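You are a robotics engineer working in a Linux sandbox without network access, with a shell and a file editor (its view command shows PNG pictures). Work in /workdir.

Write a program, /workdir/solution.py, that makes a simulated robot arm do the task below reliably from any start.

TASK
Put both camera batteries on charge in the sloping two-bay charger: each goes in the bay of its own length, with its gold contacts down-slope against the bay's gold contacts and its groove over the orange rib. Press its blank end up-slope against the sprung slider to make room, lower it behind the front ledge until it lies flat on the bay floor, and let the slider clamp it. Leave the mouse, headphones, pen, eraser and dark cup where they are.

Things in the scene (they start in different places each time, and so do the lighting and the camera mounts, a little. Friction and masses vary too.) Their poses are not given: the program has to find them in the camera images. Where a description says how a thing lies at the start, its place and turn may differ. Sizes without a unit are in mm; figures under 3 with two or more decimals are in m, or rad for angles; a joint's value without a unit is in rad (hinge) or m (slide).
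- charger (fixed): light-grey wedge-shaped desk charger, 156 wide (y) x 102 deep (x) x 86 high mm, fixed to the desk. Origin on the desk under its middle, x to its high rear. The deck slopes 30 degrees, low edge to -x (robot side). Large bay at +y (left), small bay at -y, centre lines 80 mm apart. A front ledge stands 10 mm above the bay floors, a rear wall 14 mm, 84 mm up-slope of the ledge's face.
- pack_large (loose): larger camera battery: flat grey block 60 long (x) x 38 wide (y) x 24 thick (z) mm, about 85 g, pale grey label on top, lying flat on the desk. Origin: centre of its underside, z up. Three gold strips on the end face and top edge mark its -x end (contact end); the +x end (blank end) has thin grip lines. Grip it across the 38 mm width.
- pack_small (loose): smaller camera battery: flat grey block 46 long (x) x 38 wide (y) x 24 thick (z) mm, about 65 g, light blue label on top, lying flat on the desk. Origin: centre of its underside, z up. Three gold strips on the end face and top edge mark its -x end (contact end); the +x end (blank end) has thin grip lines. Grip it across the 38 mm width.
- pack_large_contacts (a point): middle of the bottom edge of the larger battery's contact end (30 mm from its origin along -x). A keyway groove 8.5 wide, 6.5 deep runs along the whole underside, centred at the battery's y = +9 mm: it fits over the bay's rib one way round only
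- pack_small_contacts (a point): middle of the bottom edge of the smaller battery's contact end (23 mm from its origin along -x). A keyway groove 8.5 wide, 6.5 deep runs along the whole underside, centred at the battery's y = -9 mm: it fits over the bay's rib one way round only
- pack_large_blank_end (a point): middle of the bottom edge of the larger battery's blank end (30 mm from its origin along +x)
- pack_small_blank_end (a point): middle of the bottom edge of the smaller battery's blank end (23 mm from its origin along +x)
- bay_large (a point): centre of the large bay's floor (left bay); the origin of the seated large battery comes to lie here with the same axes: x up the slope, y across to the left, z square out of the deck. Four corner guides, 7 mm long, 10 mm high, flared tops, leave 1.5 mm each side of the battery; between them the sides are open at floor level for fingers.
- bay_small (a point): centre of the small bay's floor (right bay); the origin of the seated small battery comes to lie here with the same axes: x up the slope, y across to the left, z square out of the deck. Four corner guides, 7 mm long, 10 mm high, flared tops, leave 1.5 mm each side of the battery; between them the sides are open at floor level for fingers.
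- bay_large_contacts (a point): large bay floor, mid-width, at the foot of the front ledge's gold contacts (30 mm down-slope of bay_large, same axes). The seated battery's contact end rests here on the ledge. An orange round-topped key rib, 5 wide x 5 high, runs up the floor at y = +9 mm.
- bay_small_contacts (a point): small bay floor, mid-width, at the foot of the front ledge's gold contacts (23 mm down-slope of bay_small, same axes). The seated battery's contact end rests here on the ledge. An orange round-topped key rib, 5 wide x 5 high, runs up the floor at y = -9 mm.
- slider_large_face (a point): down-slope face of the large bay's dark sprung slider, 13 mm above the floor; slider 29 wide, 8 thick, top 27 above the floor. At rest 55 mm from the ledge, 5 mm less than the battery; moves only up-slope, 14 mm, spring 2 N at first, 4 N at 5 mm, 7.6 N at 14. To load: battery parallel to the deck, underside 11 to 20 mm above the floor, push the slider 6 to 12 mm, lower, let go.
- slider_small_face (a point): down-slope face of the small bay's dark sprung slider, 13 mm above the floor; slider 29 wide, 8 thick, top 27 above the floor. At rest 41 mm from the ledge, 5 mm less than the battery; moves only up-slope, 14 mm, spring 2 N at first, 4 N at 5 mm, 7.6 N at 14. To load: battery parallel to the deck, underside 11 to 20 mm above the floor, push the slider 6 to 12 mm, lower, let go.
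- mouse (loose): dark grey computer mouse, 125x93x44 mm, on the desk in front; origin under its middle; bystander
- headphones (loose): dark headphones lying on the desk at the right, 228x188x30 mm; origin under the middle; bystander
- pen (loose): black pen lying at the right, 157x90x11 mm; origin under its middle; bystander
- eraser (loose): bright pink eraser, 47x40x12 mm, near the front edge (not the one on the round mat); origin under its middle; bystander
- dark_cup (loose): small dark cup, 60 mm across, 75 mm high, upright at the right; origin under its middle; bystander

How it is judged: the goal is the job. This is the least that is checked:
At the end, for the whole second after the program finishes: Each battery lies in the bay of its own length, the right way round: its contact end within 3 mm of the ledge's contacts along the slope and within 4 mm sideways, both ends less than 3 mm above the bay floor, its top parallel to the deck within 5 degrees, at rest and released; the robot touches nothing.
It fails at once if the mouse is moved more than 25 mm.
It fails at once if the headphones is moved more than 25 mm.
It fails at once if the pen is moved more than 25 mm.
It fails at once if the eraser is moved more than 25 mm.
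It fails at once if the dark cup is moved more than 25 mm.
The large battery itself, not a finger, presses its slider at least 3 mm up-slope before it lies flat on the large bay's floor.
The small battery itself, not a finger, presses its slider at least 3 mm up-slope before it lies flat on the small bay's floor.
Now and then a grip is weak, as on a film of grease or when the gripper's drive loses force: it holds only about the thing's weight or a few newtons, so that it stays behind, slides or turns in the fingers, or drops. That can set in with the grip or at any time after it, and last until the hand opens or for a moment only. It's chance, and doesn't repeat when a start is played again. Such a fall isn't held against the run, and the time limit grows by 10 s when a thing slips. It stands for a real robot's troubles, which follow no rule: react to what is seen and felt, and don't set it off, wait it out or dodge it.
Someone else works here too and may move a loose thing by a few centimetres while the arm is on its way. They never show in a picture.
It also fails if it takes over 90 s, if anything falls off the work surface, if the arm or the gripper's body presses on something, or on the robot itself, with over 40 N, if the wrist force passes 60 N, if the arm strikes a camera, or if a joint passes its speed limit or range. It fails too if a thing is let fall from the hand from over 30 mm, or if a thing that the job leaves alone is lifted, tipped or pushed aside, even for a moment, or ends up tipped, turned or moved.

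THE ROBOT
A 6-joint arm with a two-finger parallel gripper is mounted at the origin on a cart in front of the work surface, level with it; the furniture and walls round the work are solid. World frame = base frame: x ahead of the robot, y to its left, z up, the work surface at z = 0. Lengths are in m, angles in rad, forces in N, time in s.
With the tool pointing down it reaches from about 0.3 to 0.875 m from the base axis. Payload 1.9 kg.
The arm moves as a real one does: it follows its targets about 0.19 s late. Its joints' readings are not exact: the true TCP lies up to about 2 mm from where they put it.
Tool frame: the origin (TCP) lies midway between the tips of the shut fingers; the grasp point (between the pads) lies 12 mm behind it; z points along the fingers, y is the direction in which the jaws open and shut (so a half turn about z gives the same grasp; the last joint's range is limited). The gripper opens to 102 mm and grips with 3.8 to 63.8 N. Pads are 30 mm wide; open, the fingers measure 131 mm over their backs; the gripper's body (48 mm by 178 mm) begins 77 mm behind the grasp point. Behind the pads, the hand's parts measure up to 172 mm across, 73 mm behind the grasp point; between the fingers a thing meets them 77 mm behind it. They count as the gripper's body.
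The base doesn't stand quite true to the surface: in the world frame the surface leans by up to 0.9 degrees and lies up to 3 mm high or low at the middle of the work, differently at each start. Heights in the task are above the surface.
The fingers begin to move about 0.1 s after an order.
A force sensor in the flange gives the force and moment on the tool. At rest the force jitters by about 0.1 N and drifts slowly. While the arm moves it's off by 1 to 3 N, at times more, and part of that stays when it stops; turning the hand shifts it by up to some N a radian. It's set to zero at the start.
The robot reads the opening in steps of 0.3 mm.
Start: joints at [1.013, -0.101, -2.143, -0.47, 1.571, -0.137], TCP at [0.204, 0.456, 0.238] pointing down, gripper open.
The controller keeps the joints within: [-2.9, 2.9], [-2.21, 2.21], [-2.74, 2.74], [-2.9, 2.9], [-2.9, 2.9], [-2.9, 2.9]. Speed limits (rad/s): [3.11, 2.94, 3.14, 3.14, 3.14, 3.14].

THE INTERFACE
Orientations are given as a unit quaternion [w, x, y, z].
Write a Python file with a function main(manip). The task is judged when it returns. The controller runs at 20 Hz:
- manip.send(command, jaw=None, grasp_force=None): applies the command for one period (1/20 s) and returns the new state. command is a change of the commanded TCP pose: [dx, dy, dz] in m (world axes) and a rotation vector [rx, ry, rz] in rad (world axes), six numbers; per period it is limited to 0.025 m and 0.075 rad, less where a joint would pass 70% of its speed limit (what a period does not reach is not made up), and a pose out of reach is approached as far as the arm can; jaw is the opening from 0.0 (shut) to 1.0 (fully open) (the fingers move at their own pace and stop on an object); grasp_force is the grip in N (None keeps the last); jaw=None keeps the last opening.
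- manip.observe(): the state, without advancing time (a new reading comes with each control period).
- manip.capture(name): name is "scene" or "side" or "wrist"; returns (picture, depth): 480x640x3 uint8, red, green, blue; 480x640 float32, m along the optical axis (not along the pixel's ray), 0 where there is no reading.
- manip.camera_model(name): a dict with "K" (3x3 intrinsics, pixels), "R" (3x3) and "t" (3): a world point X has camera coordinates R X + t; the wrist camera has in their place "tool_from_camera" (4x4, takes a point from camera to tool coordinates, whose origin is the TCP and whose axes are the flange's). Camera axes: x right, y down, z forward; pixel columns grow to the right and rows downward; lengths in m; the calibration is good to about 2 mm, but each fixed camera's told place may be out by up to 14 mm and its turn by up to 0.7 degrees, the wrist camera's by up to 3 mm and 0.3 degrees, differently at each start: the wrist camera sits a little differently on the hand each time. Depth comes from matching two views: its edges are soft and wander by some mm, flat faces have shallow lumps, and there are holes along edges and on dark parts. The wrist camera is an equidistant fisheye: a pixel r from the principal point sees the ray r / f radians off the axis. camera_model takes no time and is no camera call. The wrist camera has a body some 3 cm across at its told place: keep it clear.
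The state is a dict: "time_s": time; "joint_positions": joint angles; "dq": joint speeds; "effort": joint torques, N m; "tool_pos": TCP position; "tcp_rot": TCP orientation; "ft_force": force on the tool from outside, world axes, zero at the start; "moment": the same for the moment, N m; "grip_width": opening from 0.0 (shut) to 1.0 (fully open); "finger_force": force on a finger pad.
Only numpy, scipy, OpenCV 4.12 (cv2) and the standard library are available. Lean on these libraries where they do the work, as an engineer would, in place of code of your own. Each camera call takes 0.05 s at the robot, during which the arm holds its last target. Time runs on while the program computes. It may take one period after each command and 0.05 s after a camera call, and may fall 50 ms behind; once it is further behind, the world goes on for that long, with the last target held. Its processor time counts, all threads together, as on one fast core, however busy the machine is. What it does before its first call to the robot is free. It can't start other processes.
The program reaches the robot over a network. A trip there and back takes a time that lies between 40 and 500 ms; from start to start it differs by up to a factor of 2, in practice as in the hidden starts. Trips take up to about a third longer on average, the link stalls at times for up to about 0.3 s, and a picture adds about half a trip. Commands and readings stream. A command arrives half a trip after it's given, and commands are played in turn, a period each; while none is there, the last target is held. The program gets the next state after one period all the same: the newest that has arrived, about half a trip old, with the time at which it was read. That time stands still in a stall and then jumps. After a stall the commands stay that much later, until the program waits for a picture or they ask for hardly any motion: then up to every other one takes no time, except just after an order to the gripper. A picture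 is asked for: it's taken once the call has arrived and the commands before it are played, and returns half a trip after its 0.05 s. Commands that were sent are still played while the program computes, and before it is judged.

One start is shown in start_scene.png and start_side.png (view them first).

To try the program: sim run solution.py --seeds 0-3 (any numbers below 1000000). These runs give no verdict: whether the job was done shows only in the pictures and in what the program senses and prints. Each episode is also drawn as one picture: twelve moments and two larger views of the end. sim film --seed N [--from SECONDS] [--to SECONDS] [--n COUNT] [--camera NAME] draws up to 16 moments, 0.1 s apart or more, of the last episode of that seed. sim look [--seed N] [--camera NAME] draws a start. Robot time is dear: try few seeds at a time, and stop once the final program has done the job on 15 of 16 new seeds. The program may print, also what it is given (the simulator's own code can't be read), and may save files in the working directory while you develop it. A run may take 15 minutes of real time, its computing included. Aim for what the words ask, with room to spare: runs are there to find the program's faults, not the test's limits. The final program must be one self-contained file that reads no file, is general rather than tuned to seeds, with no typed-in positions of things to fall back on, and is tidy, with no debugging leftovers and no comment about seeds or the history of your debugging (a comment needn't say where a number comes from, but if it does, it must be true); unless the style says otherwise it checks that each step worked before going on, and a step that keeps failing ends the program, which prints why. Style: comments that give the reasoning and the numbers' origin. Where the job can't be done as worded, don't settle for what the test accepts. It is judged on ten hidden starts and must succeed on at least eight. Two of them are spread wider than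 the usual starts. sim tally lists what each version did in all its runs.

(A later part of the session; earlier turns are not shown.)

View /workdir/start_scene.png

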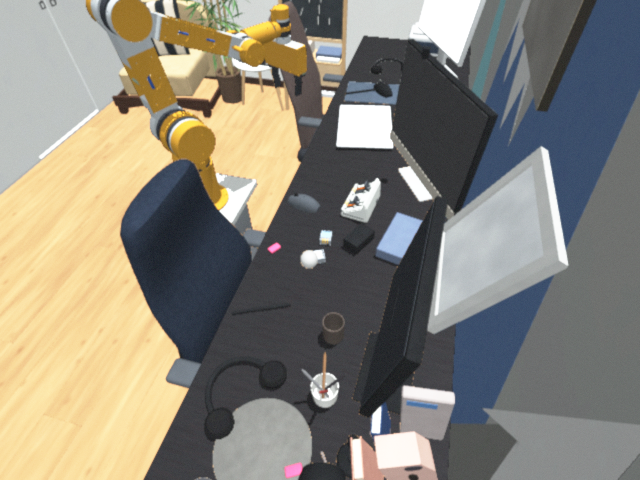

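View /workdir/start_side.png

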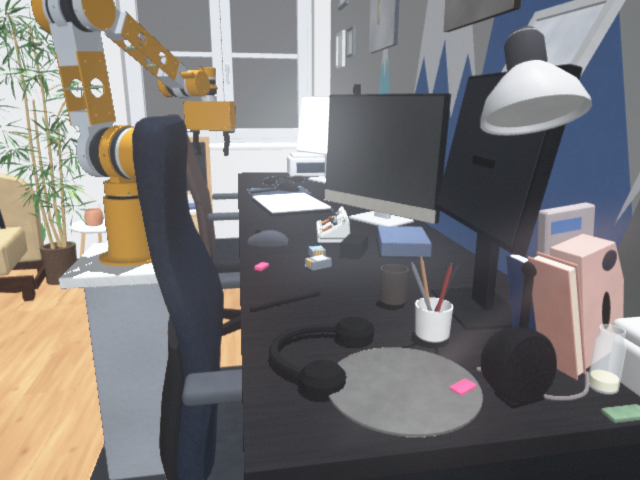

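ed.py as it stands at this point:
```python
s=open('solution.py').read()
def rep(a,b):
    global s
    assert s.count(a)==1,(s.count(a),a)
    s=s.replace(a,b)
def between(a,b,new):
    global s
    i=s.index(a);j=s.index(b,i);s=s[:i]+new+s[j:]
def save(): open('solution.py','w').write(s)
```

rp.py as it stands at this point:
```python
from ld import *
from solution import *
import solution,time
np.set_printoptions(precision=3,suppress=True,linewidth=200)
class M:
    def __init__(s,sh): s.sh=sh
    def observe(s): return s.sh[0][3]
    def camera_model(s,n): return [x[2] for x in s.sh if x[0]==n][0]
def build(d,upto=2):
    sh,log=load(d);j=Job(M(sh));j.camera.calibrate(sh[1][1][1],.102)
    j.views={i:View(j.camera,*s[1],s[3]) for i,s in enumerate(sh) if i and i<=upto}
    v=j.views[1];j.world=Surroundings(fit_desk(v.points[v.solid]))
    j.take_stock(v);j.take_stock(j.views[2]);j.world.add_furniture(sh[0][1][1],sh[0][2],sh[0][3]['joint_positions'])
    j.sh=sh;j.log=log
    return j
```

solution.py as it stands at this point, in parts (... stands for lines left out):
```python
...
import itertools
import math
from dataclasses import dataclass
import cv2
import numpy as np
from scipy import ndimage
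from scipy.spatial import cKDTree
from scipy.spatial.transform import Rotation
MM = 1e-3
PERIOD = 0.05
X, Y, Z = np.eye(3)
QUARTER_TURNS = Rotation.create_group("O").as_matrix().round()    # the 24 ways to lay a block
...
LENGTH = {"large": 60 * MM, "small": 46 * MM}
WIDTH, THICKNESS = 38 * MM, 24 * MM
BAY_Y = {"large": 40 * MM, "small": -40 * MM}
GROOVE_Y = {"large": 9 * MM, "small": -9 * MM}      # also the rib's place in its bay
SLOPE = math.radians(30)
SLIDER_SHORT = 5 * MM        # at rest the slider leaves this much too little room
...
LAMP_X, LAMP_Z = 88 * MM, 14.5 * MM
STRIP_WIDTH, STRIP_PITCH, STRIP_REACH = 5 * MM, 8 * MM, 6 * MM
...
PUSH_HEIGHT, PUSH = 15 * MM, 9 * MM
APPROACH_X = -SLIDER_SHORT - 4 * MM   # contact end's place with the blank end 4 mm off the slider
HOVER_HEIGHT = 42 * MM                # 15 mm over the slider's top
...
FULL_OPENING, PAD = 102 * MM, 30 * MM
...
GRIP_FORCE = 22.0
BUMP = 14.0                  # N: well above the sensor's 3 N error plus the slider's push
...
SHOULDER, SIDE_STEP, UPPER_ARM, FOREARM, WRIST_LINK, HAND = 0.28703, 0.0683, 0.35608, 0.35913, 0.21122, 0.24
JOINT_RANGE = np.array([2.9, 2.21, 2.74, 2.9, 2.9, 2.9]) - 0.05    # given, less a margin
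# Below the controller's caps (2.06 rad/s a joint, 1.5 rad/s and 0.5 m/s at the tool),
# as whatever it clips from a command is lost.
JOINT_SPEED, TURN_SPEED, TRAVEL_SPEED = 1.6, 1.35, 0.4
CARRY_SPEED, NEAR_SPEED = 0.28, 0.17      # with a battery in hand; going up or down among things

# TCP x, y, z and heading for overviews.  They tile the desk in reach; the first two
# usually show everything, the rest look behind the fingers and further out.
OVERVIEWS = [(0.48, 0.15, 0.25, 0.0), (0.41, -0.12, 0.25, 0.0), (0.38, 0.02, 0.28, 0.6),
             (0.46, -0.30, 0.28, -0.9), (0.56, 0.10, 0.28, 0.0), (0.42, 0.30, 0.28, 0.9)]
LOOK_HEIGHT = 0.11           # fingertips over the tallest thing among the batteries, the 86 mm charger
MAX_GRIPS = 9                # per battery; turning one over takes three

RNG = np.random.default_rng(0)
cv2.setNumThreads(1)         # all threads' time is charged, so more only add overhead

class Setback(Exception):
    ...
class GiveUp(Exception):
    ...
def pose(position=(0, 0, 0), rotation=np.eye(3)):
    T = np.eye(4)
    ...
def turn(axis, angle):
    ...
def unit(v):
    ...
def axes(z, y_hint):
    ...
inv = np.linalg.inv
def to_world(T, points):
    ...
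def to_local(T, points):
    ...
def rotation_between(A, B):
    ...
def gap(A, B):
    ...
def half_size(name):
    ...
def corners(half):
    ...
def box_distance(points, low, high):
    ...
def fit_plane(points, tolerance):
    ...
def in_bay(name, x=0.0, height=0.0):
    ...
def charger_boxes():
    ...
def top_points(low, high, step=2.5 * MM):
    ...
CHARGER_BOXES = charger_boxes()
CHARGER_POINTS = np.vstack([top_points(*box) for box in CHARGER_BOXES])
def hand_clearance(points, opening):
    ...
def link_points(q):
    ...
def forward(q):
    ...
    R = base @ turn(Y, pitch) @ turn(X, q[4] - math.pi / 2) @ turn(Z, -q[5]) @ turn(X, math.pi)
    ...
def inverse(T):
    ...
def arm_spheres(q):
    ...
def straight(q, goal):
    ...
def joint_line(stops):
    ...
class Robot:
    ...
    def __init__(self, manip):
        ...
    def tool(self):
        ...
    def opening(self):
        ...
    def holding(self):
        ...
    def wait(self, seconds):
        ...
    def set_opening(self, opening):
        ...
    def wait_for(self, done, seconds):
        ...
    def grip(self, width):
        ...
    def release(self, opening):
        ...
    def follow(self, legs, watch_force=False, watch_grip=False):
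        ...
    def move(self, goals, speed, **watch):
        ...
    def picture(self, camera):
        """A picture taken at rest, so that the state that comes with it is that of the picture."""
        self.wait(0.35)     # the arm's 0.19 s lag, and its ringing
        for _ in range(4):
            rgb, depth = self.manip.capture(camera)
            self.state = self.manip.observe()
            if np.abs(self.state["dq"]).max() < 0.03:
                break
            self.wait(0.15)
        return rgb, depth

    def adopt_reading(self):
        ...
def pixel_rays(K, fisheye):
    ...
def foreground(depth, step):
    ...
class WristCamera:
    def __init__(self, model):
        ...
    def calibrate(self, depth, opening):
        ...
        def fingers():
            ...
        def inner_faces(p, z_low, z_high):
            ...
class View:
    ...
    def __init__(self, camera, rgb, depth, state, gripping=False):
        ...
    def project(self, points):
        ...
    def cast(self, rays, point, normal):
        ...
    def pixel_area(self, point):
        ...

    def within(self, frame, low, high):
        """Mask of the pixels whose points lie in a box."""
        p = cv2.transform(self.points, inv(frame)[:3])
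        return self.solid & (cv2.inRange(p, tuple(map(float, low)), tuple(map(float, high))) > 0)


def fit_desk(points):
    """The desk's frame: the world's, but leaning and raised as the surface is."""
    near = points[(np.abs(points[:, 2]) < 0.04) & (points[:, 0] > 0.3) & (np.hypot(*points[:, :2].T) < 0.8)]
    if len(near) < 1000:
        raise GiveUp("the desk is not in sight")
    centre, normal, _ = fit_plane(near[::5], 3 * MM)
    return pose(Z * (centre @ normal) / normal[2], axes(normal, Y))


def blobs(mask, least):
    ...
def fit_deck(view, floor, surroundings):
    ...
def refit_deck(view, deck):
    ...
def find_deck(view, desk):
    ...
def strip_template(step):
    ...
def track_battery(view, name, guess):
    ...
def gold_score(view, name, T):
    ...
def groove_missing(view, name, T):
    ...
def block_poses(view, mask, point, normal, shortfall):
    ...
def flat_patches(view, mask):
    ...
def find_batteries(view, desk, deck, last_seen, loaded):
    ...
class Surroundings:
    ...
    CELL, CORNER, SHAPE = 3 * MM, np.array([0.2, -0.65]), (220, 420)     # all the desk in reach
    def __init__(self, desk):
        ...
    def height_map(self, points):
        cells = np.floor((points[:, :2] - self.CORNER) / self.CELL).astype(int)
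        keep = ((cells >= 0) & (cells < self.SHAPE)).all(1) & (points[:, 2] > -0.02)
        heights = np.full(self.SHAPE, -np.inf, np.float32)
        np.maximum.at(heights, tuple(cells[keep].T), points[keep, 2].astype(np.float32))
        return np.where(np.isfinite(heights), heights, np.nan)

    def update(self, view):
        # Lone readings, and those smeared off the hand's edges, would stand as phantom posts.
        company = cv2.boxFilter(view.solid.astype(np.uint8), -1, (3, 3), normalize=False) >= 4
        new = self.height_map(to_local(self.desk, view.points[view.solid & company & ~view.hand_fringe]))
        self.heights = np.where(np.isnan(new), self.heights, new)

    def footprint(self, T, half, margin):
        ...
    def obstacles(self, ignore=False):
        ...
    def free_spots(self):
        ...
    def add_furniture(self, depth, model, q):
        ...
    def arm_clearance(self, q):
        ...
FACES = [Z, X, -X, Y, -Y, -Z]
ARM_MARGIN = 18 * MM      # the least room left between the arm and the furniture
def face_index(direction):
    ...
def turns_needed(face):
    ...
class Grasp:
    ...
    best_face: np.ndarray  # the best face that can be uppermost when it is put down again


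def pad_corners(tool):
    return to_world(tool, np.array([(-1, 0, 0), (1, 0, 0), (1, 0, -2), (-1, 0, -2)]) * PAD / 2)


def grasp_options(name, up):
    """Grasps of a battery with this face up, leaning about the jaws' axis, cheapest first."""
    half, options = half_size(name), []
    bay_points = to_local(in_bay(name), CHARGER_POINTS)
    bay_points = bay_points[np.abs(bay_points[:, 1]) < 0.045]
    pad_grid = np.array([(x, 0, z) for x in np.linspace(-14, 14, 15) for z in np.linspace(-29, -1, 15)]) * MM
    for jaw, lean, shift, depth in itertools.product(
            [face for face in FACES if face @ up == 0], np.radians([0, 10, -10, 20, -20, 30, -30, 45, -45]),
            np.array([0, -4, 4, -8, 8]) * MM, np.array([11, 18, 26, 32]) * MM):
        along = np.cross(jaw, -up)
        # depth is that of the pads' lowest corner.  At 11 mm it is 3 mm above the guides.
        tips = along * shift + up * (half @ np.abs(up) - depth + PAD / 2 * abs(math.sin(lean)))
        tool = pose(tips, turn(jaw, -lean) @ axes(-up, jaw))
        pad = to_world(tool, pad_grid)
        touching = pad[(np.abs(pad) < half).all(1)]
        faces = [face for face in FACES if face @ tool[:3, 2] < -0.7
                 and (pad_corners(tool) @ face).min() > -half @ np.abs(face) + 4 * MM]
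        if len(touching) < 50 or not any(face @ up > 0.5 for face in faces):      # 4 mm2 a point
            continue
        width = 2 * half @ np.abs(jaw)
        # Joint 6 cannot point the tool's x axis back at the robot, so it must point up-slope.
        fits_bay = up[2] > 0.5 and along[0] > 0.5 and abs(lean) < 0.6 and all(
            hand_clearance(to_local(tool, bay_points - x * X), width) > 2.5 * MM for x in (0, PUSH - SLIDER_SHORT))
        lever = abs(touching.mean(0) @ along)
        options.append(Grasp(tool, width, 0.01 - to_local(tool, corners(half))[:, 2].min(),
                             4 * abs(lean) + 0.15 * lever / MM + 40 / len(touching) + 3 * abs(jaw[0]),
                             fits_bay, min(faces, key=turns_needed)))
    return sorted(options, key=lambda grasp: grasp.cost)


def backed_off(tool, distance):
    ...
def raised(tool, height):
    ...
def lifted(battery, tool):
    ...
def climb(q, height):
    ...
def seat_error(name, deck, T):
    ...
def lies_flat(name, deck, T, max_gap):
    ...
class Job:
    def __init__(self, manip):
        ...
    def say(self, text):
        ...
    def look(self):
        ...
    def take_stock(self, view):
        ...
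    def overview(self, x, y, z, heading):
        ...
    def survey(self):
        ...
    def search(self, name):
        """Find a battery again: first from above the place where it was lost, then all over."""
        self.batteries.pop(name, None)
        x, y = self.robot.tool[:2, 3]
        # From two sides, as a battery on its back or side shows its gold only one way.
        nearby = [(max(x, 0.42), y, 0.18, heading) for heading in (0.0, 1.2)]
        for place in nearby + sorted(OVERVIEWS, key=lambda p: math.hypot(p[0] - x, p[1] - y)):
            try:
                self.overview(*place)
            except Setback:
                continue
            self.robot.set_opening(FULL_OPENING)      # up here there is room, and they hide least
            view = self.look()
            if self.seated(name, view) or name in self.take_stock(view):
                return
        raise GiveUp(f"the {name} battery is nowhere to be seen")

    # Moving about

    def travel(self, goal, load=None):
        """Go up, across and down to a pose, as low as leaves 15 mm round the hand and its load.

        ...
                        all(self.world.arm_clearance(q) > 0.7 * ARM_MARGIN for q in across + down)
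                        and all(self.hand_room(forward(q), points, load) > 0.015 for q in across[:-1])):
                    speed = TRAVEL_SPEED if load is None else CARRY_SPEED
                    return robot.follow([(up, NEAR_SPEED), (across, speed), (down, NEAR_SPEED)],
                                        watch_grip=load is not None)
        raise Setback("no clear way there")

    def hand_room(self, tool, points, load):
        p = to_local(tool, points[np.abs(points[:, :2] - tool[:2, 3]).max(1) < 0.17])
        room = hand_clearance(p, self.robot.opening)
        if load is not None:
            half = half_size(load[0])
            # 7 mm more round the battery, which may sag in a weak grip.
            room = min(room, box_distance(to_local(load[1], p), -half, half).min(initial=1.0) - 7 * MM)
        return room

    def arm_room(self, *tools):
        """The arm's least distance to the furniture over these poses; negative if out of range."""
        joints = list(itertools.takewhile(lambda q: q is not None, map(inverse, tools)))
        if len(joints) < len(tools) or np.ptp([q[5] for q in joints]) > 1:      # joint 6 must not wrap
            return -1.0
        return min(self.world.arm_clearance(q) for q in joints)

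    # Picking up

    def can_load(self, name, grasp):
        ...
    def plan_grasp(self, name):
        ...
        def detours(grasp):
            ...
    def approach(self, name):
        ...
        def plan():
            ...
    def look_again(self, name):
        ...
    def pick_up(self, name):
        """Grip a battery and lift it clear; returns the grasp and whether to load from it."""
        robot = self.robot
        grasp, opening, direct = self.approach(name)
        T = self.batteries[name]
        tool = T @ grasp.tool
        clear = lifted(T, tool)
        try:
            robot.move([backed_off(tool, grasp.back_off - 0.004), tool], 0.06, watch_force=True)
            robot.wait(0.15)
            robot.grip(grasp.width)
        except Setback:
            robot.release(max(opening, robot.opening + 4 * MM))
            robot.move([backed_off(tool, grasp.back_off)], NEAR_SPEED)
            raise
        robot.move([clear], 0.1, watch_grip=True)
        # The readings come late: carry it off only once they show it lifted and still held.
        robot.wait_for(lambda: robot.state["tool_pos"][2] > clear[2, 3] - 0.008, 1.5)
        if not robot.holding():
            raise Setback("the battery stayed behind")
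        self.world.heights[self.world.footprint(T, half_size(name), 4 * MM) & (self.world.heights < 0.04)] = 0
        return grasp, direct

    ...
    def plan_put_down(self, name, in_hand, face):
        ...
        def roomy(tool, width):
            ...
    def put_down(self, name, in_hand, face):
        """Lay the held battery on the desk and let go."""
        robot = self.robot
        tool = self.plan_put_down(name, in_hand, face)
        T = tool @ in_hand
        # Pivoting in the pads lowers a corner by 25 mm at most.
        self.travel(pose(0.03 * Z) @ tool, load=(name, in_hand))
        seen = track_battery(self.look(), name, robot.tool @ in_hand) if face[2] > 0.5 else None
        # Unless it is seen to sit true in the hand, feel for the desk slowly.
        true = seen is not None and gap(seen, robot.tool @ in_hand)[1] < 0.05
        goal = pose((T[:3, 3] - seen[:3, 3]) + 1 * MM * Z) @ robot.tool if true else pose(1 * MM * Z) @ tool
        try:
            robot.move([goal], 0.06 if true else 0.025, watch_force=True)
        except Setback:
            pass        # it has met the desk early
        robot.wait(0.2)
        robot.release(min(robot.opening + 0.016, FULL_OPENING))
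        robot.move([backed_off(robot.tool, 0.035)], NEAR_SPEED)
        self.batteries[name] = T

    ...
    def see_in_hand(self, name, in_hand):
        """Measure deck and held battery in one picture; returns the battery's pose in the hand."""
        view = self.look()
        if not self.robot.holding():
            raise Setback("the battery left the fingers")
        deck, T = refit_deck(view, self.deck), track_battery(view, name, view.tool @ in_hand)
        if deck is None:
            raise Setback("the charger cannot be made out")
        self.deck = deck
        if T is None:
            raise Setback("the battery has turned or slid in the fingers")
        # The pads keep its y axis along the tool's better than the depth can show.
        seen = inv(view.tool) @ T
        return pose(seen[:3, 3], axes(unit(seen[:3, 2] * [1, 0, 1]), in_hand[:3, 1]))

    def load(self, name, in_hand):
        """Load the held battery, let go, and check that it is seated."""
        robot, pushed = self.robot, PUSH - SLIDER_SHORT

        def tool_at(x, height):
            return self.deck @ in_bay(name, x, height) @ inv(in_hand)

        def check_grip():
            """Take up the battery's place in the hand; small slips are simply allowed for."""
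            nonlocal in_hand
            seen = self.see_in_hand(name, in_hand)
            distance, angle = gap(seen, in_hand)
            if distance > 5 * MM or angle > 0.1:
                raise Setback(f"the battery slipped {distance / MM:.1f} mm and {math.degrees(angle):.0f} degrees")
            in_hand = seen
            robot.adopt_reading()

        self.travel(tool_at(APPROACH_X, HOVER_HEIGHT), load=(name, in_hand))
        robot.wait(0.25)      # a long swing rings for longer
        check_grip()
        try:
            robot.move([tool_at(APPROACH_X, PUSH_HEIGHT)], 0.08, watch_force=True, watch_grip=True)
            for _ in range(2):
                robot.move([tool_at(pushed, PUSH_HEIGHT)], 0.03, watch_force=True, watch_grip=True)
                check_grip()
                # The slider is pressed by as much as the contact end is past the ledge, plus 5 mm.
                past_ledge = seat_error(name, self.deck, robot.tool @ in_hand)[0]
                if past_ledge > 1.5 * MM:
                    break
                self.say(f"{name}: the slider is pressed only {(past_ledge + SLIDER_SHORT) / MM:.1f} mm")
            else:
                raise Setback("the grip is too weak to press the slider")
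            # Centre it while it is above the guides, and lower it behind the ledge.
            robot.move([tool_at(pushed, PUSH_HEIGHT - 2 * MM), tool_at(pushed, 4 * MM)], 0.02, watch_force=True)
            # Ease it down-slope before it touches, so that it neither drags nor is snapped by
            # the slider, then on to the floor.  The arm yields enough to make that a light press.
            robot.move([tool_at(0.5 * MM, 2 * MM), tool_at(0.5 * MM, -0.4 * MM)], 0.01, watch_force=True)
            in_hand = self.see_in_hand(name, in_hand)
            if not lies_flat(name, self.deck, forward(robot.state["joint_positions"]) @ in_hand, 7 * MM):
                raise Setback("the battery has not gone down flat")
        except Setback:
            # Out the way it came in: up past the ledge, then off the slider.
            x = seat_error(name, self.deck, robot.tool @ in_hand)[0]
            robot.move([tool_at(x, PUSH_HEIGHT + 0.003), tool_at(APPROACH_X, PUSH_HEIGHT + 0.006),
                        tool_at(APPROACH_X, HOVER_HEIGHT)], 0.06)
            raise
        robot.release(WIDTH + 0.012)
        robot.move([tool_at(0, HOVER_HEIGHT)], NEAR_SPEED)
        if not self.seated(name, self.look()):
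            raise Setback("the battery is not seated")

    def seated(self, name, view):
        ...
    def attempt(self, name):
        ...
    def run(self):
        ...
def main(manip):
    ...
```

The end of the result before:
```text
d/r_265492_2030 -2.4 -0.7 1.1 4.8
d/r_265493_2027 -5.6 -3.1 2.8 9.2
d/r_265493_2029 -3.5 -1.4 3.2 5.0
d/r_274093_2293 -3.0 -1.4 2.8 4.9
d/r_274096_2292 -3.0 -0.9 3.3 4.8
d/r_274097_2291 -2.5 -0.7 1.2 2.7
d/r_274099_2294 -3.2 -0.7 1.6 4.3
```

```bash
cd /workdir; python3 - <<'E'
from ed import *
between("def fit_desk","def blobs",'''def fit_desk(points, guess=np.eye(4), band=0.04):
    """The desk's frame: the world's, but leaning and raised as the surface is seen to be.

    From one viewpoint to another it seems to shift by up to 5 mm (measured), so heights
    are always taken against the desk in the same picture.
    """
    points = points[::5]
    on_desk = (np.abs(to_local(guess, points)[:, 2]) < band) & (points[:, 0] > 0.3) & (np.hypot(*points[:, :2].T) < 0.8)
    if on_desk.sum() < 500:
        raise Setback("the desk is not in sight")
    centre, normal, _ = fit_plane(points[on_desk], 3 * MM)
    return pose(Z * (centre @ normal) / normal[2], axes(normal, Y))


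''')
rep('''    def update(self, view):
''','''    def refit_desk(self, view):
        self.desk = fit_desk(view.points[view.solid], self.desk, 0.015)

    def update(self, view):
        self.refit_desk(view)
''')
between('''        seen = track_battery(self.look(), name, robot.tool @ in_hand)''','''        except Setback:
            pass''','''        view = self.look()
        self.world.refit_desk(view)
        expected = view.tool @ in_hand
        seen = track_battery(view, name, expected) if face[2] > 0.5 else None
        # Unless it is seen to sit level in the hand, feel for the desk slowly.
        level = seen is not None and gap(seen, expected)[1] < 0.05
        lowest = to_local(self.world.desk, to_world(seen if level else expected, corners(half_size(name))))[:, 2].min()
        try:
            robot.move([pose((0.5 * MM - lowest) * Z) @ robot.tool], 0.06 if level else 0.025, watch_force=True)
''')
rep('''            if np.abs(self.state["dq"]).max() < 0.03:
''','''            arrived = np.abs(self.state["joint_positions"] - self.q).max() < 0.03
            if arrived and np.abs(self.state["dq"]).max() < 0.03:
''')
rep('''    bay_points = to_local(in_bay(name), CHARGER_POINTS)
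    bay_points = bay_points[np.abs(bay_points[:, 1]) < 0.045]
''','')
rep('''        fits_bay = up[2] > 0.5 and along[0] > 0.5 and abs(lean) < 0.6 and all(
            hand_clearance(to_local(tool, bay_points - x * X), width) > 2.5 * MM for x in (0, PUSH - SLIDER_SHORT))
''','''        # Beyond 30 degrees of lean the camera sees the held battery's strips too obliquely.
        fits_bay = up[2] > 0.5 and along[0] > 0.5 and abs(lean) < 0.6 and finger_room(name, tool) > 2.5 * MM
''')
rep('''def grasp_options''','''def finger_room(name, tool):
    """Least room between hand and charger with the battery on its bay's floor; tool is in the battery's frame."""
    points = CHARGER_POINTS[np.abs(CHARGER_POINTS[:, 1] - BAY_Y[name]) < 0.045]
    return min(hand_clearance(to_local(in_bay(name, x) @ tool, points), WIDTH) for x in (0, PUSH - SLIDER_SHORT))


def grasp_options''')
rep('''            if distance > 5 * MM or angle > 0.1:
''','''            if distance > 5 * MM or angle > 0.1 or finger_room(name, inv(seen)) < 0.5 * MM:
''')
rep('''small slips are simply allowed for."""''','''a small slip is allowed for if the fingers still fit."""''')
rep('''(0.38, 0.02, 0.28, 0.6),
             (0.46, -0.30, 0.28, -0.9), (0.56, 0.10, 0.28, 0.0), (0.42, 0.30, 0.28, 0.9)]''','''(0.57, 0.12, 0.26, 0.0),
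             (0.38, 0.02, 0.28, 0.6), (0.48, -0.30, 0.28, -0.9), (0.42, 0.30, 0.28, 0.9)]''')
rep("the rest look behind the fingers and further out.","the rest look further out and behind the fingers.")
save()
E
python3 - <<'E'
from rp import *
j=build('d/r_274099_2294');j.robot.follow=lambda legs,**k:setattr(j.robot,'q',legs[-1][0][-1])
j.robot.q=inverse(pose(OVERVIEWS[0][:3],turn(X,np.pi)))
for p in OVERVIEWS: j.overview(*p);print(p,j.world.arm_clearance(j.robot.q))
E
(cat solution.py rec.py inj.py; echo "PICK=False;FAULTS=[['lower','lower']]") > dev.py; sim run dev.py --seeds 36,37 | cut -c1-190
```

```text
(0.48, 0.15, 0.25, 0.0) inf
(0.41, -0.12, 0.25, 0.0) 0.10627492356807314
(0.57, 0.12, 0.26, 0.0) inf
(0.38, 0.02, 0.28, 0.6) inf
(0.48, -0.3, 0.28, -0.9) 0.11299485685180018
(0.42, 0.3, 0.28, 0.9) inf
seed 36: ran (80.98 s, 4.51 s of it while the program computed)
  peaks (forces smoothed over 0.04 s; joint_speed as a share of its limit): {'wrist_N': 9.5, 'joint_speed': 0.51}
  printed:
    d/r_276115_2405
    cal 1.0023 [-1.1 -3.  -2.1]
      3.9 s     pick large at [ 0.547 -0.256  0.014] yaw -51 up [ 0.01 -0.02  1.  ] cost 0.3 tips [ 0.  0. -6.] z [ 0.  0. -1.] open 54 direct True arm 0.071
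      9.1 s  large: the battery stayed behind
     10.9 s     pick large at [ 0.544 -0.258  0.015] yaw -52 up [-0.   -0.01  1.  ] cost 0.3 tips [ 0.  0. -6.] z [ 0.  0. -1.] open 54 direct True arm 0.068
     16.3 s     picked
     21.0 s     inhand [-0.8 -0.  -5.3] d [-0.8 -0.   0.7] 0.2deg  bay [-9.9  1.3 44.6] 0.5 F [-2.2  0.9 -0.8] lag [-0.1 -0.7  0.6] deck [565.8 318.8  27.9] ff 22
     22.9 s     inhand [-0.8 -0.  -5.2] d [-0. -0.  0.] 0.0deg  bay [ 3.  -0.2 14.1] 0.1 F [-7.8  0.8 -1.9] lag [-0.8 -0.2 -0.6] deck [565.9 318.7  28.4] ff 22
     23.2 s  FORCED DROP lower
     26.1 s  large: the battery left the fingers
     30.9 s     pick large at [0.387 0.371 0.015] yaw 22 up [-0.01  0.02  1.  ] cost 0.3 tips [ 0.  0. -6.] z [ 0.  0. -1.] open 54 direct True arm inf
     35.8 s     picked
     37.7 s     inhand [-1.  -0.3 -4.7] d [-1.  -0.3  1.3] 0.2deg  bay [-8.5  0.5 42.1] 0.1 F [-2.1  0.7 -0.9] lag [1.1 0.3 0.9] deck [565.7 318.8  27.8] ff 22
     39.5 s     inhand [-1.1 -0.4 -4.7] d [-0. -0. -0.] 0.0deg  bay [ 2.9 -0.  13.9] 0.1 F [-7.8  1.4 -1.4] lag [-0.9 -0.1 -0.8] deck [565.7 318.8  28.3] ff 22
     39.9 s  FORCED DROP lower
     42.7 s  large: the battery left the fingers
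     47.6 s     pick large at [0.413 0.363 0.015] yaw -13 up [-0.01 -0.01  1.  ] cost 0.3 tips [ 0.  0. -6.] z [ 0.  0. -1.] open 54 direct True arm inf
     53.9 s     picked
     55.7 s     inhand [-1.  0. -5.] d [-1.  0.  1.] 0.2deg  bay [-9.  -0.1 42.1] 0.2 F [-2.3  1.  -0.9] lag [ 0.7 -0.   0.6] deck [565.7 318.9  27.6] ff 22
     57.5 s     inhand [-1.1 -0.2 -5. ] d [-0.  -0.2  0. ] 0.0deg  bay [ 2.9  0.3 14. ] 0.1 F [-7.6  1.1 -1.3] lag [-0.8 -0.  -0.6] deck [565.7 318.8  28.2] ff 22
     59.7 s     inhand [-1.  -0.2 -5. ] d [ 0.  0. -0.] 0.2deg  bay [ 2.1 -0.3  0.3] 0.3 F [-7.3 -0.1  3.7] lag [ 1.4 -0.5  0.6] deck [565.6 318.7  28.2] ff 22
     61.0 s  large: seated (along -0.1 mm, across -0.5 mm, height 0.6 mm, tilt 0.4 degrees)
     61.0 s     pick small at [ 0.463 -0.073  0.013] yaw -158 up [ 0.03 -0.01  1.  ] cost 16.3 tips [ 0. -8.  1.] z [ 0.  0. -1.] open 62 direct False arm 0.075
     69.5 s     picked
     73.4 s     inhand [ 0.3 -0.3  1.8] d [ 0.3 -0.3  0.8] 0.1deg  bay [-7.3 -0.6 41.5] 0.0 F [-2.1  0.6  0. ] lag [ 0.5 -0.1  0.3] deck [565.1 319.4  27.9] ff 22
     75.2 s     inhand [ 0.2 -0.1  1.8] d [-0.   0.2 -0. ] 0.2deg  bay [ 3.1  0.3 14.9] 0.4 F [-7.8  1.1  1. ] lag [-0.6  0.1 -0.3] deck [565.2 319.   28. ] ff 22
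     77.4 s     inhand [ 0.2 -0.1  1.8] d [ 0. -0. -0.] 0.1deg  bay [ 2.1 -0.3  0.4] 0.3 F [-7.6 -0.4  7.3] lag [ 1.3 -0.3  0.7] deck [565.1 319.   27.9] ff 22
     78.8 s  small: seated (along 0.2 mm, across -0.3 mm, height 0.8 mm, tilt 1.0 degrees)
     79.4 s  large: seated (along -0.1 mm, across -0.3 mm, height 0.5 mm, tilt 0.3 degrees)
     79.4 s  small: seated (along 0.2 mm, across -0.3 mm, height 0.9 mm, tilt 1.2 degrees)
     79.4 s  both batteries are on charge
seed 37: stopped at 71.41 s: the force at the wrist passed 60 N (71.41 s, 2.45 s of it while the program computed)
  peaks (forces smoothed over 0.04 s; joint_speed as a share of its limit): {'wrist_N': 66.6, 'joint_speed': 0.51}
  printed:
    d/r_276104_2406
    cal 0.9993 [-0.1 -1.3 -3.2]
      3.9 s     pick small at [ 0.427 -0.032  0.011] yaw -104 up [0.02 0.01 1.  ] cost 0.5 tips [0. 0. 1.] z [ 0.  0. -1.] open 54 direct True arm 0.077
      9.4 s     picked
     12.6 s     inhand [-2.6 -0.2  4.5] d [-2.6 -0.2  3.5] 2.4deg  bay [-11.   -0.5  40.2] 2.3 F [ 1.8  2.5 -2.5] lag [ 0.2 -1.   0.7] deck [469.  136.9  23.5] ff 22
     14.3 s     inhand [-2.4 -0.2  4.5] d [ 0.2  0.  -0. ] 0.0deg  bay [ 3.5  0.4 14.8] 0.2 F [-4.2  2.4 -1.3] lag [-1.   0.2 -0.5] deck [468.9 136.7  23.3] ff 22
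     14.9 s  FORCED DROP lower
          FORCE 15.9 [10.  2. 11.] [0.489 0.099 0.056]
     16.7 s  small: the hand met something
     20.8 s     pick small at [0.394 0.168 0.009] yaw 30 up [-0.01 -0.01  1.  ] cost 0.5 tips [0. 0. 1.] z [ 0.  0. -1.] open 54 direct True arm inf
     25.3 s     picked
     27.9 s     inhand [-0.6 -0.3  1.8] d [-0.6 -0.3  0.8] 0.2deg  bay [-8.9  0.4 41.6] 0.1 F [ 2.1  2.4 -2.4] lag [0.9 0.2 0.5] deck [469.  136.7  23.6] ff 22
     29.7 s     inhand [-0.8 -0.2  1.8] d [-0.3  0.   0. ] 0.0deg  bay [ 3.1 -0.4 14.6] 0.1 F [-3.8  2.1 -0.9] lag [-0.9 -0.2 -0.5] deck [468.8 136.9  23.4] ff 22
     30.0 s  FORCED DROP lower
     32.9 s  small: the battery left the fingers
     34.9 s     pick large at [ 0.445 -0.26   0.014] yaw -65 up [ 0.02 -0.01  1.  ] cost 2.7 tips [-8.  0.  1.] z [-0.5   0.   -0.87] open 54 direct True arm 0.040
     40.5 s     picked
     44.1 s     inhand [ 7.9 -0.3 -2.2] d [ 0.2 -0.3  0.5] 0.2deg  bay [-9.8  0.4 41.5] 0.1 F [ 2.5  2.4 -2.3] lag [0.8 0.2 0.4] deck [469.9 137.1  24.4] ff 22
     45.8 s     inhand [ 8.1 -0.  -2.3] d [ 0.2  0.3 -0.1] 0.1deg  bay [ 3.4 -0.1 15. ] 0.4 F [-3.6  2.6 -3.2] lag [-0.8 -0.1 -0.3] deck [470.1 136.7  24.5] ff 22
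          FORCE 47.6 [-8. -3. 14.] [0.479 0.178 0.048]
     48.0 s     inhand [ 7.7 -0.3 -2.1] d [-0.4 -0.3  0.2] 0.3deg  bay [ 1.8 -0.3  0.5] 0.7 F [-5.1 -0.1 18.3] lag [ 1.5 -0.3  0.7] deck [469.8 136.9  24.4] ff 22
          FORCE 48.6 [ 16.   4. -14.] [0.478 0.178 0.05 ]
     49.6 s  large: seated (along -0.2 mm, across -0.2 mm, height 0.5 mm, tilt 0.2 degrees)
     49.6 s     pick small at [0.361 0.139 0.016] yaw 133 up [-0. -1. -0.] cost 20.5 tips [-0. -8.  0.] z [0. 1. 0.] open 40 direct False arm inf
     57.4 s     picked
     57.4 s  small: it cannot be loaded as it lies, so it is laid down to be gripped anew
     62.1 s     pick small at [0.37  0.216 0.015] yaw 60 up [-0.01 -1.   -0.01] cost 17.5 tips [0. 2. 4.] z [ 0.    0.71 -0.71] open 62 direct False arm inf
     70.5 s     picked
     70.5 s  small: it cannot be loaded as it lies, so it is laid down to be gripped anew
          FORCE 71.3 [-6.  1. 23.] [0.385 0.221 0.018]
seed 36 drawn, picture: /workdir/pics/film_24_36.png
seed 37 drawn, picture: /workdir/pics/film_24_37.png
2 run
```

```bash
cd /workdir; python3 - <<'E'
from ed import *
between("    def hand_room","    def arm_room",'''    def hand_room(self, tool, points, load):
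        """Least distance from the hand and its load to the points, or to the desk itself.

        The desk counts because the fingertips dip when the hand swings from one lean to another.
        """
        p = to_local(tool, points[np.abs(points[:, :2] - tool[:2, 3]).max(1) < 0.17])
        room = min(hand_clearance(p, self.robot.opening), to_local(self.world.desk, tool[:3, 3])[2] - 0.04)
        if load is not None:
            half = half_size(load[0])
            # 7 mm more round the battery, which may sag in a weak grip.
            room = min(room, box_distance(to_local(load[1], p), -half, half).min(initial=1.0) - 7 * MM)
        return room

''')
rep("""        The desk counts because the fingertips dip when the hand swings from one lean to another.
""","""        The desk counts because the fingertips dip when the hand swings from one lean to
        another; a held battery reaches up to 40 mm beyond them.
""")
rep("tool_at(pushed, 4 * MM)], 0.02, watch_force=True)","tool_at(pushed, 4 * MM)], 0.02, **watch)")
rep("tool_at(0.5 * MM, -0.4 * MM)], 0.01, watch_force=True)","tool_at(0.5 * MM, -0.4 * MM)], 0.01, **watch)")
rep("0.08, watch_force=True, watch_grip=True)","0.08, **watch)")
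rep("0.03, watch_force=True, watch_grip=True)","0.03, **watch)")
rep('''        robot, pushed = self.robot, PUSH - SLIDER_SHORT
''','''        robot, pushed = self.robot, PUSH - SLIDER_SHORT
        watch = {"watch_force": True, "watch_grip": True}
''')
save()
E
(cat solution.py rec.py inj.py; echo "PICK=False;FAULTS=[['lower','lower']]") > dev.py; sim run dev.py --seeds 37 | cut -c1-190 | grep -v inhand; cat solution.py | sed -n '/^class Job/,$p'
```

```text
seed 37: stopped at 90.00 s: out of time (90.0 s, 8.48 s of it while the program computed)
  peaks (forces smoothed over 0.04 s; joint_speed as a share of its limit): {'wrist_N': 8.36, 'joint_speed': 0.51}
  printed:
    d/r_278396_2468
    cal 0.9993 [-0.1 -1.3 -3.2]
      3.7 s     pick small at [ 0.426 -0.031  0.011] yaw -107 up [0.02 0.02 1.  ] cost 0.5 tips [0. 0. 1.] z [ 0.  0. -1.] open 54 direct True arm 0.077
      9.4 s     picked
     14.6 s  FORCED DROP lower
     16.3 s  small: the battery left the fingers
     18.2 s     pick large at [ 0.444 -0.26   0.014] yaw -67 up [ 0.02 -0.02  1.  ] cost 2.7 tips [-8.  0.  1.] z [-0.5   0.   -0.87] open 54 direct True arm 0.038
     24.0 s     picked
     29.7 s  FORCED DROP lower
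     31.4 s  large: the battery left the fingers
     32.5 s     pick large at [0.338 0.193 0.008] yaw -9 up [ 0.01 -0.01  1.  ] cost 0.3 tips [ 0.  0. -6.] z [ 0.  0. -1.] open 54 direct True arm inf
     37.9 s     picked
     45.3 s  large: seated (along -0.1 mm, across 0.2 mm, height 0.5 mm, tilt 0.3 degrees)
     45.3 s     pick small at [0.367 0.127 0.009] yaw 136 up [0.01 0.01 1.  ] cost 17.5 tips [-0. -8. -1.] z [ 0.    0.34 -0.94] open 62 direct False arm inf
     49.7 s  small: it is not where it was
     57.4 s  small: there is no room to grip it
     64.0 s     pick small at [0.33  0.114 0.009] yaw -144 up [0.01 0.01 1.  ] cost 15.5 tips [-0. -8. -1.] z [ 0.   -0.34 -0.94] open 62 direct False arm 0.119
     66.3 s  small: there is no room to grip it
     77.8 s     pick small at [0.329 0.113 0.009] yaw -141 up [0.02 0.   1.  ] cost 15.6 tips [-0. -8. -1.] z [ 0.   -0.34 -0.94] open 62 direct False arm 0.120
     80.0 s  small: there is no room to grip it
seed 37 drawn, picture: /workdir/pics/film_25_37.png
1 run
class Job:
    def __init__(self, manip):
        self.grasps = {(name, i): grasp_options(name, face) for name in LENGTH for i, face in enumerate(FACES)}
        self.manip = manip
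        self.robot = Robot(manip)
        self.camera = WristCamera(manip.camera_model("wrist"))
        self.world = self.deck = None
        self.batteries = {}       # where each loose battery was last seen
        self.loaded = set()

    def say(self, text):
        print(f"{self.robot.state['time_s']:5.1f} s  {text}")

    # Looking

    def look(self):
        return View(self.camera, *self.robot.picture("wrist"), self.robot.state, self.robot.gripping)

    def take_stock(self, view):
        """With the hand empty: update the map and the batteries' places; returns those seen."""
        self.world.update(view)
        if self.deck is None:
            self.deck = find_deck(view, self.world.desk)
        seen = find_batteries(view, self.world.desk, self.deck, self.batteries, self.loaded)
        self.batteries.update(seen)
        return seen

    def overview(self, x, y, z, heading):
        self.travel(pose((x, y, z), turn(Z, heading) @ turn(X, math.pi)))

    def survey(self):
        robot, start = self.robot, self.robot.q
        scene_depth = self.manip.capture("scene")[1]
        for i, place in enumerate(OVERVIEWS):
            self.overview(*place)
            rgb, depth = robot.picture("wrist")
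            if i == 0:
                self.camera.calibrate(depth, FULL_OPENING)
            view = View(self.camera, rgb, depth, robot.state)
            if i == 0:
                self.world = Surroundings(fit_desk(view.points[view.solid]))
            self.take_stock(view)
            if i == 1:
                robot.adopt_reading()
                self.world.add_furniture(scene_depth, self.manip.camera_model("scene"), start)
            if i >= 1 and self.deck is not None and len(self.batteries) == len(LENGTH):
                return
        raise GiveUp("the charger is not in sight" if self.deck is None else "a battery is not in sight")

    def search(self, name):
        """Find a battery again: first from above the place where it was lost, then all over."""
        self.batteries.pop(name, None)
        x, y = self.robot.tool[:2, 3]
        # From two sides, as a battery on its back or side shows its gold only one way.
        nearby = [(max(x, 0.42), y, 0.18, heading) for heading in (0.0, 1.2)]
        for place in nearby + sorted(OVERVIEWS, key=lambda p: math.hypot(p[0] - x, p[1] - y)):
            try:
                self.overview(*place)
            except Setback:
                continue
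            self.robot.set_opening(FULL_OPENING)      # up here there is room, and they hide least
            view = self.look()
            if self.seated(name, view) or name in self.take_stock(view):
                return
        raise GiveUp(f"the {name} battery is nowhere to be seen")

    # Moving about

    def travel(self, goal, load=None):
        """Go up, across and down to a pose, as low as leaves 15 mm round the hand and its load.

        load is the held battery's (name, pose in the tool frame).
        """
        robot, end = self.robot, inverse(goal)
        if end is None:
            raise Setback("the place is out of the arm's range")
        points = self.world.obstacles()[::2] if self.world else np.empty((0, 3))
        for height in (0.08, 0.095, 0.11, 0.135, 0.17, 0.22, 0.3):
            up, down = climb(robot.q, height), climb(end, height)
            if up is None or down is None:
                continue
            down = down[::-1] + [end]
            # Across in joint space, so that joint 6 takes the way round that its range allows.
            # If that cuts the corner of some furniture, the base swings last or first instead.
            a, b = up[-1], down[0]
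            for stops in ([a, b], [a, np.r_[a[0], b[1:]], b], [a, np.r_[b[0], a[1:]], b]):
                across = joint_line(stops)
                if self.world is None or (
                        all(self.world.arm_clearance(q) > 0.7 * ARM_MARGIN for q in across + down)
                        and all(self.hand_room(forward(q), points, load) > 0.015 for q in across[:-1])):
                    speed = TRAVEL_SPEED if load is None else CARRY_SPEED
                    return robot.follow([(up, NEAR_SPEED), (across, speed), (down, NEAR_SPEED)],
                                        watch_grip=load is not None)
        raise Setback("no clear way there")

    def hand_room(self, tool, points, load):
        """Least distance from the hand and its load to the points, or to the desk itself.

        The desk counts because the fingertips dip when the hand swings from one lean to
        another; a held battery reaches up to 40 mm beyond them.
        """
        p = to_local(tool, points[np.abs(points[:, :2] - tool[:2, 3]).max(1) < 0.17])
        room = min(hand_clearance(p, self.robot.opening), to_local(self.world.desk, tool[:3, 3])[2] - 0.04)
        if load is not None:
            half = half_size(load[0])
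            # 7 mm more round the battery, which may sag in a weak grip.
            room = min(room, box_distance(to_local(load[1], p), -half, half).min(initial=1.0) - 7 * MM)
        return room

    def arm_room(self, *tools):
        """The arm's least distance to the furniture over these poses; negative if out of range."""
        joints = list(itertools.takewhile(lambda q: q is not None, map(inverse, tools)))
        if len(joints) < len(tools) or np.ptp([q[5] for q in joints]) > 1:      # joint 6 must not wrap
            return -1.0
        return min(self.world.arm_clearance(q) for q in joints)

    # Picking up

    def can_load(self, name, grasp):
        """Whether the arm can do the loading, and get to it from above, with this grasp."""
        if not grasp.fits_bay:
            return False
        places = [in_bay(name, APPROACH_X, HOVER_HEIGHT + 0.005), in_bay(name, APPROACH_X, PUSH_HEIGHT), in_bay(name, 0, -0.004)]
        tools = [self.deck @ place @ grasp.tool for place in places]
        return self.arm_room(*tools) > ARM_MARGIN and climb(inverse(tools[0]), 0.135) is not None

    def plan_grasp(self, name):
        """The best grasp with room for hand and arm: (cost, grasp, opening, can load from it)."""
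        T, half, desk = self.batteries[name], half_size(name), self.world.desk
        face = face_index(T[2, :3])
        # The charger's model is sharper than the map, whose points get 3 mm of leeway.
        charger = self.world.footprint(self.deck @ pose((0.042, 0, 0.005)), np.array([0.05, 0.078, 0.005]), 0)
        mapped = self.world.obstacles(ignore=self.world.footprint(T, half, 3 * MM) | charger)
        exact = [to_world(self.deck, CHARGER_POINTS)]
        exact += [to_world(self.batteries[other], top_points(-half_size(other), half_size(other)))
                  for other in self.loaded - {name}]
        mapped, exact = (p[np.linalg.norm(p - T[:3, 3], axis=1) < 0.2] for p in (mapped, np.vstack(exact)))

        def detours(grasp):
            """Each further putting down and picking up costs as much as a very poor grasp."""
            if FACES[face][2] > 0.5:
                return 0 if grasp.fits_bay else 10
            return 10 + 10 * turns_needed(grasp.best_face)

        best = (math.inf, None, None, False)
        for grasp in sorted(self.grasps[name, face], key=lambda g: g.cost + detours(g)):
            cost = grasp.cost + detours(grasp)
            if cost >= best[0]:
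                break
            tool = T @ grasp.tool
            above = backed_off(tool, grasp.back_off)
            if tool[2, 2] > -0.6 or to_local(desk, pad_corners(tool))[:, 2].min() < 3.5 * MM:
                continue
            arm_room = self.arm_room(tool, lifted(T, tool), above, *(raised(above, z) for z in (0.08, LOOK_HEIGHT, 0.135)))
            if arm_room < ARM_MARGIN:
                continue
            direct = self.can_load(name, grasp)
            cost += 10 * (grasp.fits_bay and not direct) + 150 * max(0.03 - arm_room, 0)
            for slack, extra in ((16 * MM, 0), (8 * MM, 1)):
                if cost + extra < best[0]:
                    opening = grasp.width + slack
                    room = min(hand_clearance(to_local(tool, mapped), opening) - 3 * MM,
                               hand_clearance(to_local(tool, exact), opening) + 1 * MM)
                    total = cost + extra + 500 * max(5 * MM - room, 0)
                    if room > 1 * MM and total < best[0]:
                        best = (total, grasp, opening, direct)
        return best

    def approach(self, name):
        """Bring the open fingers to 10 mm off a battery; returns its grasp, opening and loadability.

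        Someone may move things meanwhile, so the plan is made anew from a look above all
        the clutter, and checked from close by.
        """
        def plan():
            _, grasp, opening, direct = self.plan_grasp(name)
            if grasp is None:
                raise Setback("there is no room to grip it")
            return backed_off(self.batteries[name] @ grasp.tool, grasp.back_off), (grasp, opening, direct)

        for _ in range(4):
            self.travel(raised(plan()[0], LOOK_HEIGHT))
            self.look_again(name)
            near, choice = plan()
            distance, angle = gap(self.robot.tool, raised(near, LOOK_HEIGHT))
            if distance > 0.04 or angle > 0.4:
                continue
            self.robot.set_opening(choice[1])
            self.robot.move([raised(near, LOOK_HEIGHT), near], NEAR_SPEED, watch_force=True)
            distance, angle = self.look_again(name)
            if distance < 5 * MM and angle < 0.12:
                return choice
        raise Setback("it does not keep still")

    def look_again(self, name):
        """Update a battery's pose; returns by how far and how much of a turn it has changed."""
        expected, view = self.batteries[name], self.look()
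        if name not in self.take_stock(view):
            tracked = track_battery(view, name, expected)
            if tracked is None:
                raise Setback("it is not where it was")
            self.batteries[name] = tracked
        return gap(expected, self.batteries[name])

    def pick_up(self, name):
        """Grip a battery and lift it clear; returns the grasp and whether to load from it."""
        robot = self.robot
        grasp, opening, direct = self.approach(name)
        T = self.batteries[name]
        tool = T @ grasp.tool
        clear = lifted(T, tool)
        try:
            robot.move([backed_off(tool, grasp.back_off - 0.004), tool], 0.06, watch_force=True)
            robot.wait(0.15)
            robot.grip(grasp.width)
        except Setback:
            robot.release(max(opening, robot.opening + 4 * MM))
            robot.move([backed_off(tool, grasp.back_off)], NEAR_SPEED)
            raise
        robot.move([clear], 0.1, watch_grip=True)
        # The readings come late: carry it off only once they show it lifted and still held.
        robot.wait_for(lambda: robot.state["tool_pos"][2] > clear[2, 3] - 0.008, 1.5)
        if not robot.holding():
            raise Setback("the battery stayed behind")
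        self.world.heights[self.world.footprint(T, half_size(name), 4 * MM) & (self.world.heights < 0.04)] = 0
        return grasp, direct

    # Putting down

    def plan_put_down(self, name, in_hand, face):
        """A tool pose that lays the battery down, this face up, where the next grip is easy."""
        half, desk, robot = half_size(name), self.world.desk, self.robot
        spots, room = self.world.free_spots()
        # The fingers reach 45 mm from the battery's middle, so 60 mm lets them in from any side.
        costs = np.linalg.norm(spots - robot.tool[:2, 3], axis=1) + 8 * np.maximum(0.06 - room, 0)
        lying = axes(face, Y if face[1] == 0 else X).T
        # The next grip must load it or turn it further; the two cheapest are each other's half turn.
        useful = (grasp for grasp in self.grasps[name, face_index(face)]
                  if turns_needed(grasp.best_face) < turns_needed(face) or self.can_load(name, grasp))
        useful = list(itertools.islice(useful, 1 if face[2] > 0.5 else 2))
        if not useful:
            raise GiveUp(f"the arm cannot reach the {name} bay with any grip")
        points = self.world.obstacles()[::2]

        def roomy(tool, width):
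            return (self.arm_room(*(pose(z * Z) @ tool for z in (0, 0.03, 0.08, 0.13))) > 2 * ARM_MARGIN
                    and hand_clearance(to_local(tool, points), width + 0.016) > 0.01)

        for i in np.argsort(costs):
            if room[i] < 0.045 or self.arm_room(pose((*spots[i], 0.05), turn(X, math.pi))) < 2 * ARM_MARGIN:
                continue
            options = []
            for heading, grasp in itertools.product(np.arange(0, 2 * math.pi, math.pi / 6), useful):
                T = desk @ pose((*spots[i], half @ np.abs(face)), turn(Z, heading) @ lying)
                now, then = inverse(T @ inv(in_hand)), inverse(T @ grasp.tool)
                if now is not None and then is not None and abs(then[5]) < 2.3:
                    spin = abs(now[5] - robot.q[5]) + abs(then[5] - now[5]) + abs(then[5])
                    options.append((spin, T, grasp))
            for _, T, grasp in sorted(options, key=lambda option: option[0]):
                if roomy(T @ inv(in_hand), robot.opening) and roomy(T @ grasp.tool, grasp.width):
                    return T @ inv(in_hand)
        raise GiveUp("there is no free place to put the battery down")

    def put_down(self, name, in_hand, face):
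        """Lay the held battery on the desk and let go."""
        robot = self.robot
        tool = self.plan_put_down(name, in_hand, face)
        T = tool @ in_hand
        # Pivoting in the pads lowers a corner by 25 mm at most.
        self.travel(pose(0.03 * Z) @ tool, load=(name, in_hand))
        view = self.look()
        self.world.refit_desk(view)
        expected = view.tool @ in_hand
        seen = track_battery(view, name, expected) if face[2] > 0.5 else None
        # Unless it is seen to sit level in the hand, feel for the desk slowly.
        level = seen is not None and gap(seen, expected)[1] < 0.05
        lowest = to_local(self.world.desk, to_world(seen if level else expected, corners(half_size(name))))[:, 2].min()
        try:
            robot.move([pose((0.5 * MM - lowest) * Z) @ robot.tool], 0.06 if level else 0.025, watch_force=True)
        except Setback:
            pass        # it has met the desk early
        robot.wait(0.2)
        robot.release(min(robot.opening + 0.016, FULL_OPENING))
        robot.move([backed_off(robot.tool, 0.035)], NEAR_SPEED)
        self.batteries[name] = T

    # Loading

    def see_in_hand(self, name, in_hand):
        """Measure deck and held battery in one picture; returns the battery's pose in the hand."""
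        view = self.look()
        if not self.robot.holding():
            raise Setback("the battery left the fingers")
        deck, T = refit_deck(view, self.deck), track_battery(view, name, view.tool @ in_hand)
        if deck is None:
            raise Setback("the charger cannot be made out")
        self.deck = deck
        if T is None:
            raise Setback("the battery has turned or slid in the fingers")
        # The pads keep its y axis along the tool's better than the depth can show.
        seen = inv(view.tool) @ T
        return pose(seen[:3, 3], axes(unit(seen[:3, 2] * [1, 0, 1]), in_hand[:3, 1]))

    def load(self, name, in_hand):
        """Load the held battery, let go, and check that it is seated."""
        robot, pushed = self.robot, PUSH - SLIDER_SHORT
        watch = {"watch_force": True, "watch_grip": True}

        def tool_at(x, height):
            return self.deck @ in_bay(name, x, height) @ inv(in_hand)

        def check_grip():
            """Take up the battery's place in the hand; a small slip is allowed for if the fingers still fit."""
            nonlocal in_hand
            seen = self.see_in_hand(name, in_hand)
            distance, angle = gap(seen, in_hand)
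            if distance > 5 * MM or angle > 0.1 or finger_room(name, inv(seen)) < 0.5 * MM:
                raise Setback(f"the battery slipped {distance / MM:.1f} mm and {math.degrees(angle):.0f} degrees")
            in_hand = seen
            robot.adopt_reading()

        self.travel(tool_at(APPROACH_X, HOVER_HEIGHT), load=(name, in_hand))
        robot.wait(0.25)      # a long swing rings for longer
        check_grip()
        try:
            robot.move([tool_at(APPROACH_X, PUSH_HEIGHT)], 0.08, **watch)
            for _ in range(2):
                robot.move([tool_at(pushed, PUSH_HEIGHT)], 0.03, **watch)
                check_grip()
                # The slider is pressed by as much as the contact end is past the ledge, plus 5 mm.
                past_ledge = seat_error(name, self.deck, robot.tool @ in_hand)[0]
                if past_ledge > 1.5 * MM:
                    break
                self.say(f"{name}: the slider is pressed only {(past_ledge + SLIDER_SHORT) / MM:.1f} mm")
            else:
                raise Setback("the grip is too weak to press the slider")
            # Centre it while it is above the guides, and lower it behind the ledge.
            robot.move([tool_at(pushed, PUSH_HEIGHT - 2 * MM), tool_at(pushed, 4 * MM)], 0.02, **watch)
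            # Ease it down-slope before it touches, so that it neither drags nor is snapped by
            # the slider, then on to the floor.  The arm yields enough to make that a light press.
            robot.move([tool_at(0.5 * MM, 2 * MM), tool_at(0.5 * MM, -0.4 * MM)], 0.01, **watch)
            in_hand = self.see_in_hand(name, in_hand)
            if not lies_flat(name, self.deck, forward(robot.state["joint_positions"]) @ in_hand, 7 * MM):
                raise Setback("the battery has not gone down flat")
        except Setback:
            # Out the way it came in: up past the ledge, then off the slider.
            x = seat_error(name, self.deck, robot.tool @ in_hand)[0]
            robot.move([tool_at(x, PUSH_HEIGHT + 0.003), tool_at(APPROACH_X, PUSH_HEIGHT + 0.006),
                        tool_at(APPROACH_X, HOVER_HEIGHT)], 0.06)
            raise
        robot.release(WIDTH + 0.012)
        robot.move([tool_at(0, HOVER_HEIGHT)], NEAR_SPEED)
        if not self.seated(name, self.look()):
            raise Setback("the battery is not seated")

    def seated(self, name, view):
        deck = refit_deck(view, self.deck)
        T = None if deck is None else track_battery(view, name, deck @ in_bay(name))
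        if T is None or not lies_flat(name, deck, T, 2 * MM):
            return False
        along, across, height, tilt = seat_error(name, deck, T)
        self.say(f"{name}: seated (along {along / MM:.1f} mm, across {across / MM:.1f} mm, "
                 f"height {height / MM:.1f} mm, tilt {math.degrees(tilt):.1f} degrees)")
        self.batteries[name] = T
        self.loaded.add(name)
        self.world.update(view)
        return True

    # The whole job

    def attempt(self, name):
        """One grip of a battery, ending with the hand empty."""
        robot, grasp = self.robot, None
        try:
            grasp, direct = self.pick_up(name)
            if direct:
                return self.load(name, inv(grasp.tool))
            self.say(f"{name}: it cannot be loaded as it lies, so it is laid down to be gripped anew")
            return self.put_down(name, inv(grasp.tool), grasp.best_face)
        except Setback as setback:
            self.say(f"{name}: {setback}")
        if grasp is not None and robot.holding():
            # Only a fresh grip mends a weak or crooked one, and that needs the desk.
            try:
                return self.put_down(name, inv(grasp.tool), grasp.best_face)
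            except Setback as setback:
                self.say(f"{name}: {setback}")
        if robot.holding():
            raise GiveUp(f"the {name} battery cannot be put down")
        self.search(name)

    def run(self):
        self.survey()
        grips = dict.fromkeys(LENGTH, 0)
        while waiting := [name for name in LENGTH if name not in self.loaded]:
            # The easier one first: taking it away may make room for the other.
            name = min(waiting, key=lambda n: self.plan_grasp(n)[0]) if len(waiting) > 1 else waiting[0]
            grips[name] += 1
            if grips[name] > MAX_GRIPS:
                raise GiveUp(f"the {name} battery is still not loaded after {MAX_GRIPS} tries")
            self.attempt(name)
            if len(self.loaded) == len(LENGTH):
                view = self.look()
                self.loaded = {name for name in LENGTH if self.seated(name, view)}
                for name in LENGTH.keys() - self.loaded:
                    self.search(name)
        self.say("both batteries are on charge")


def main(manip):
    job = Job(manip)
    try:
        job.run()
    except (GiveUp, Setback) as reason:
        job.say(f"stopped: {reason}")
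```

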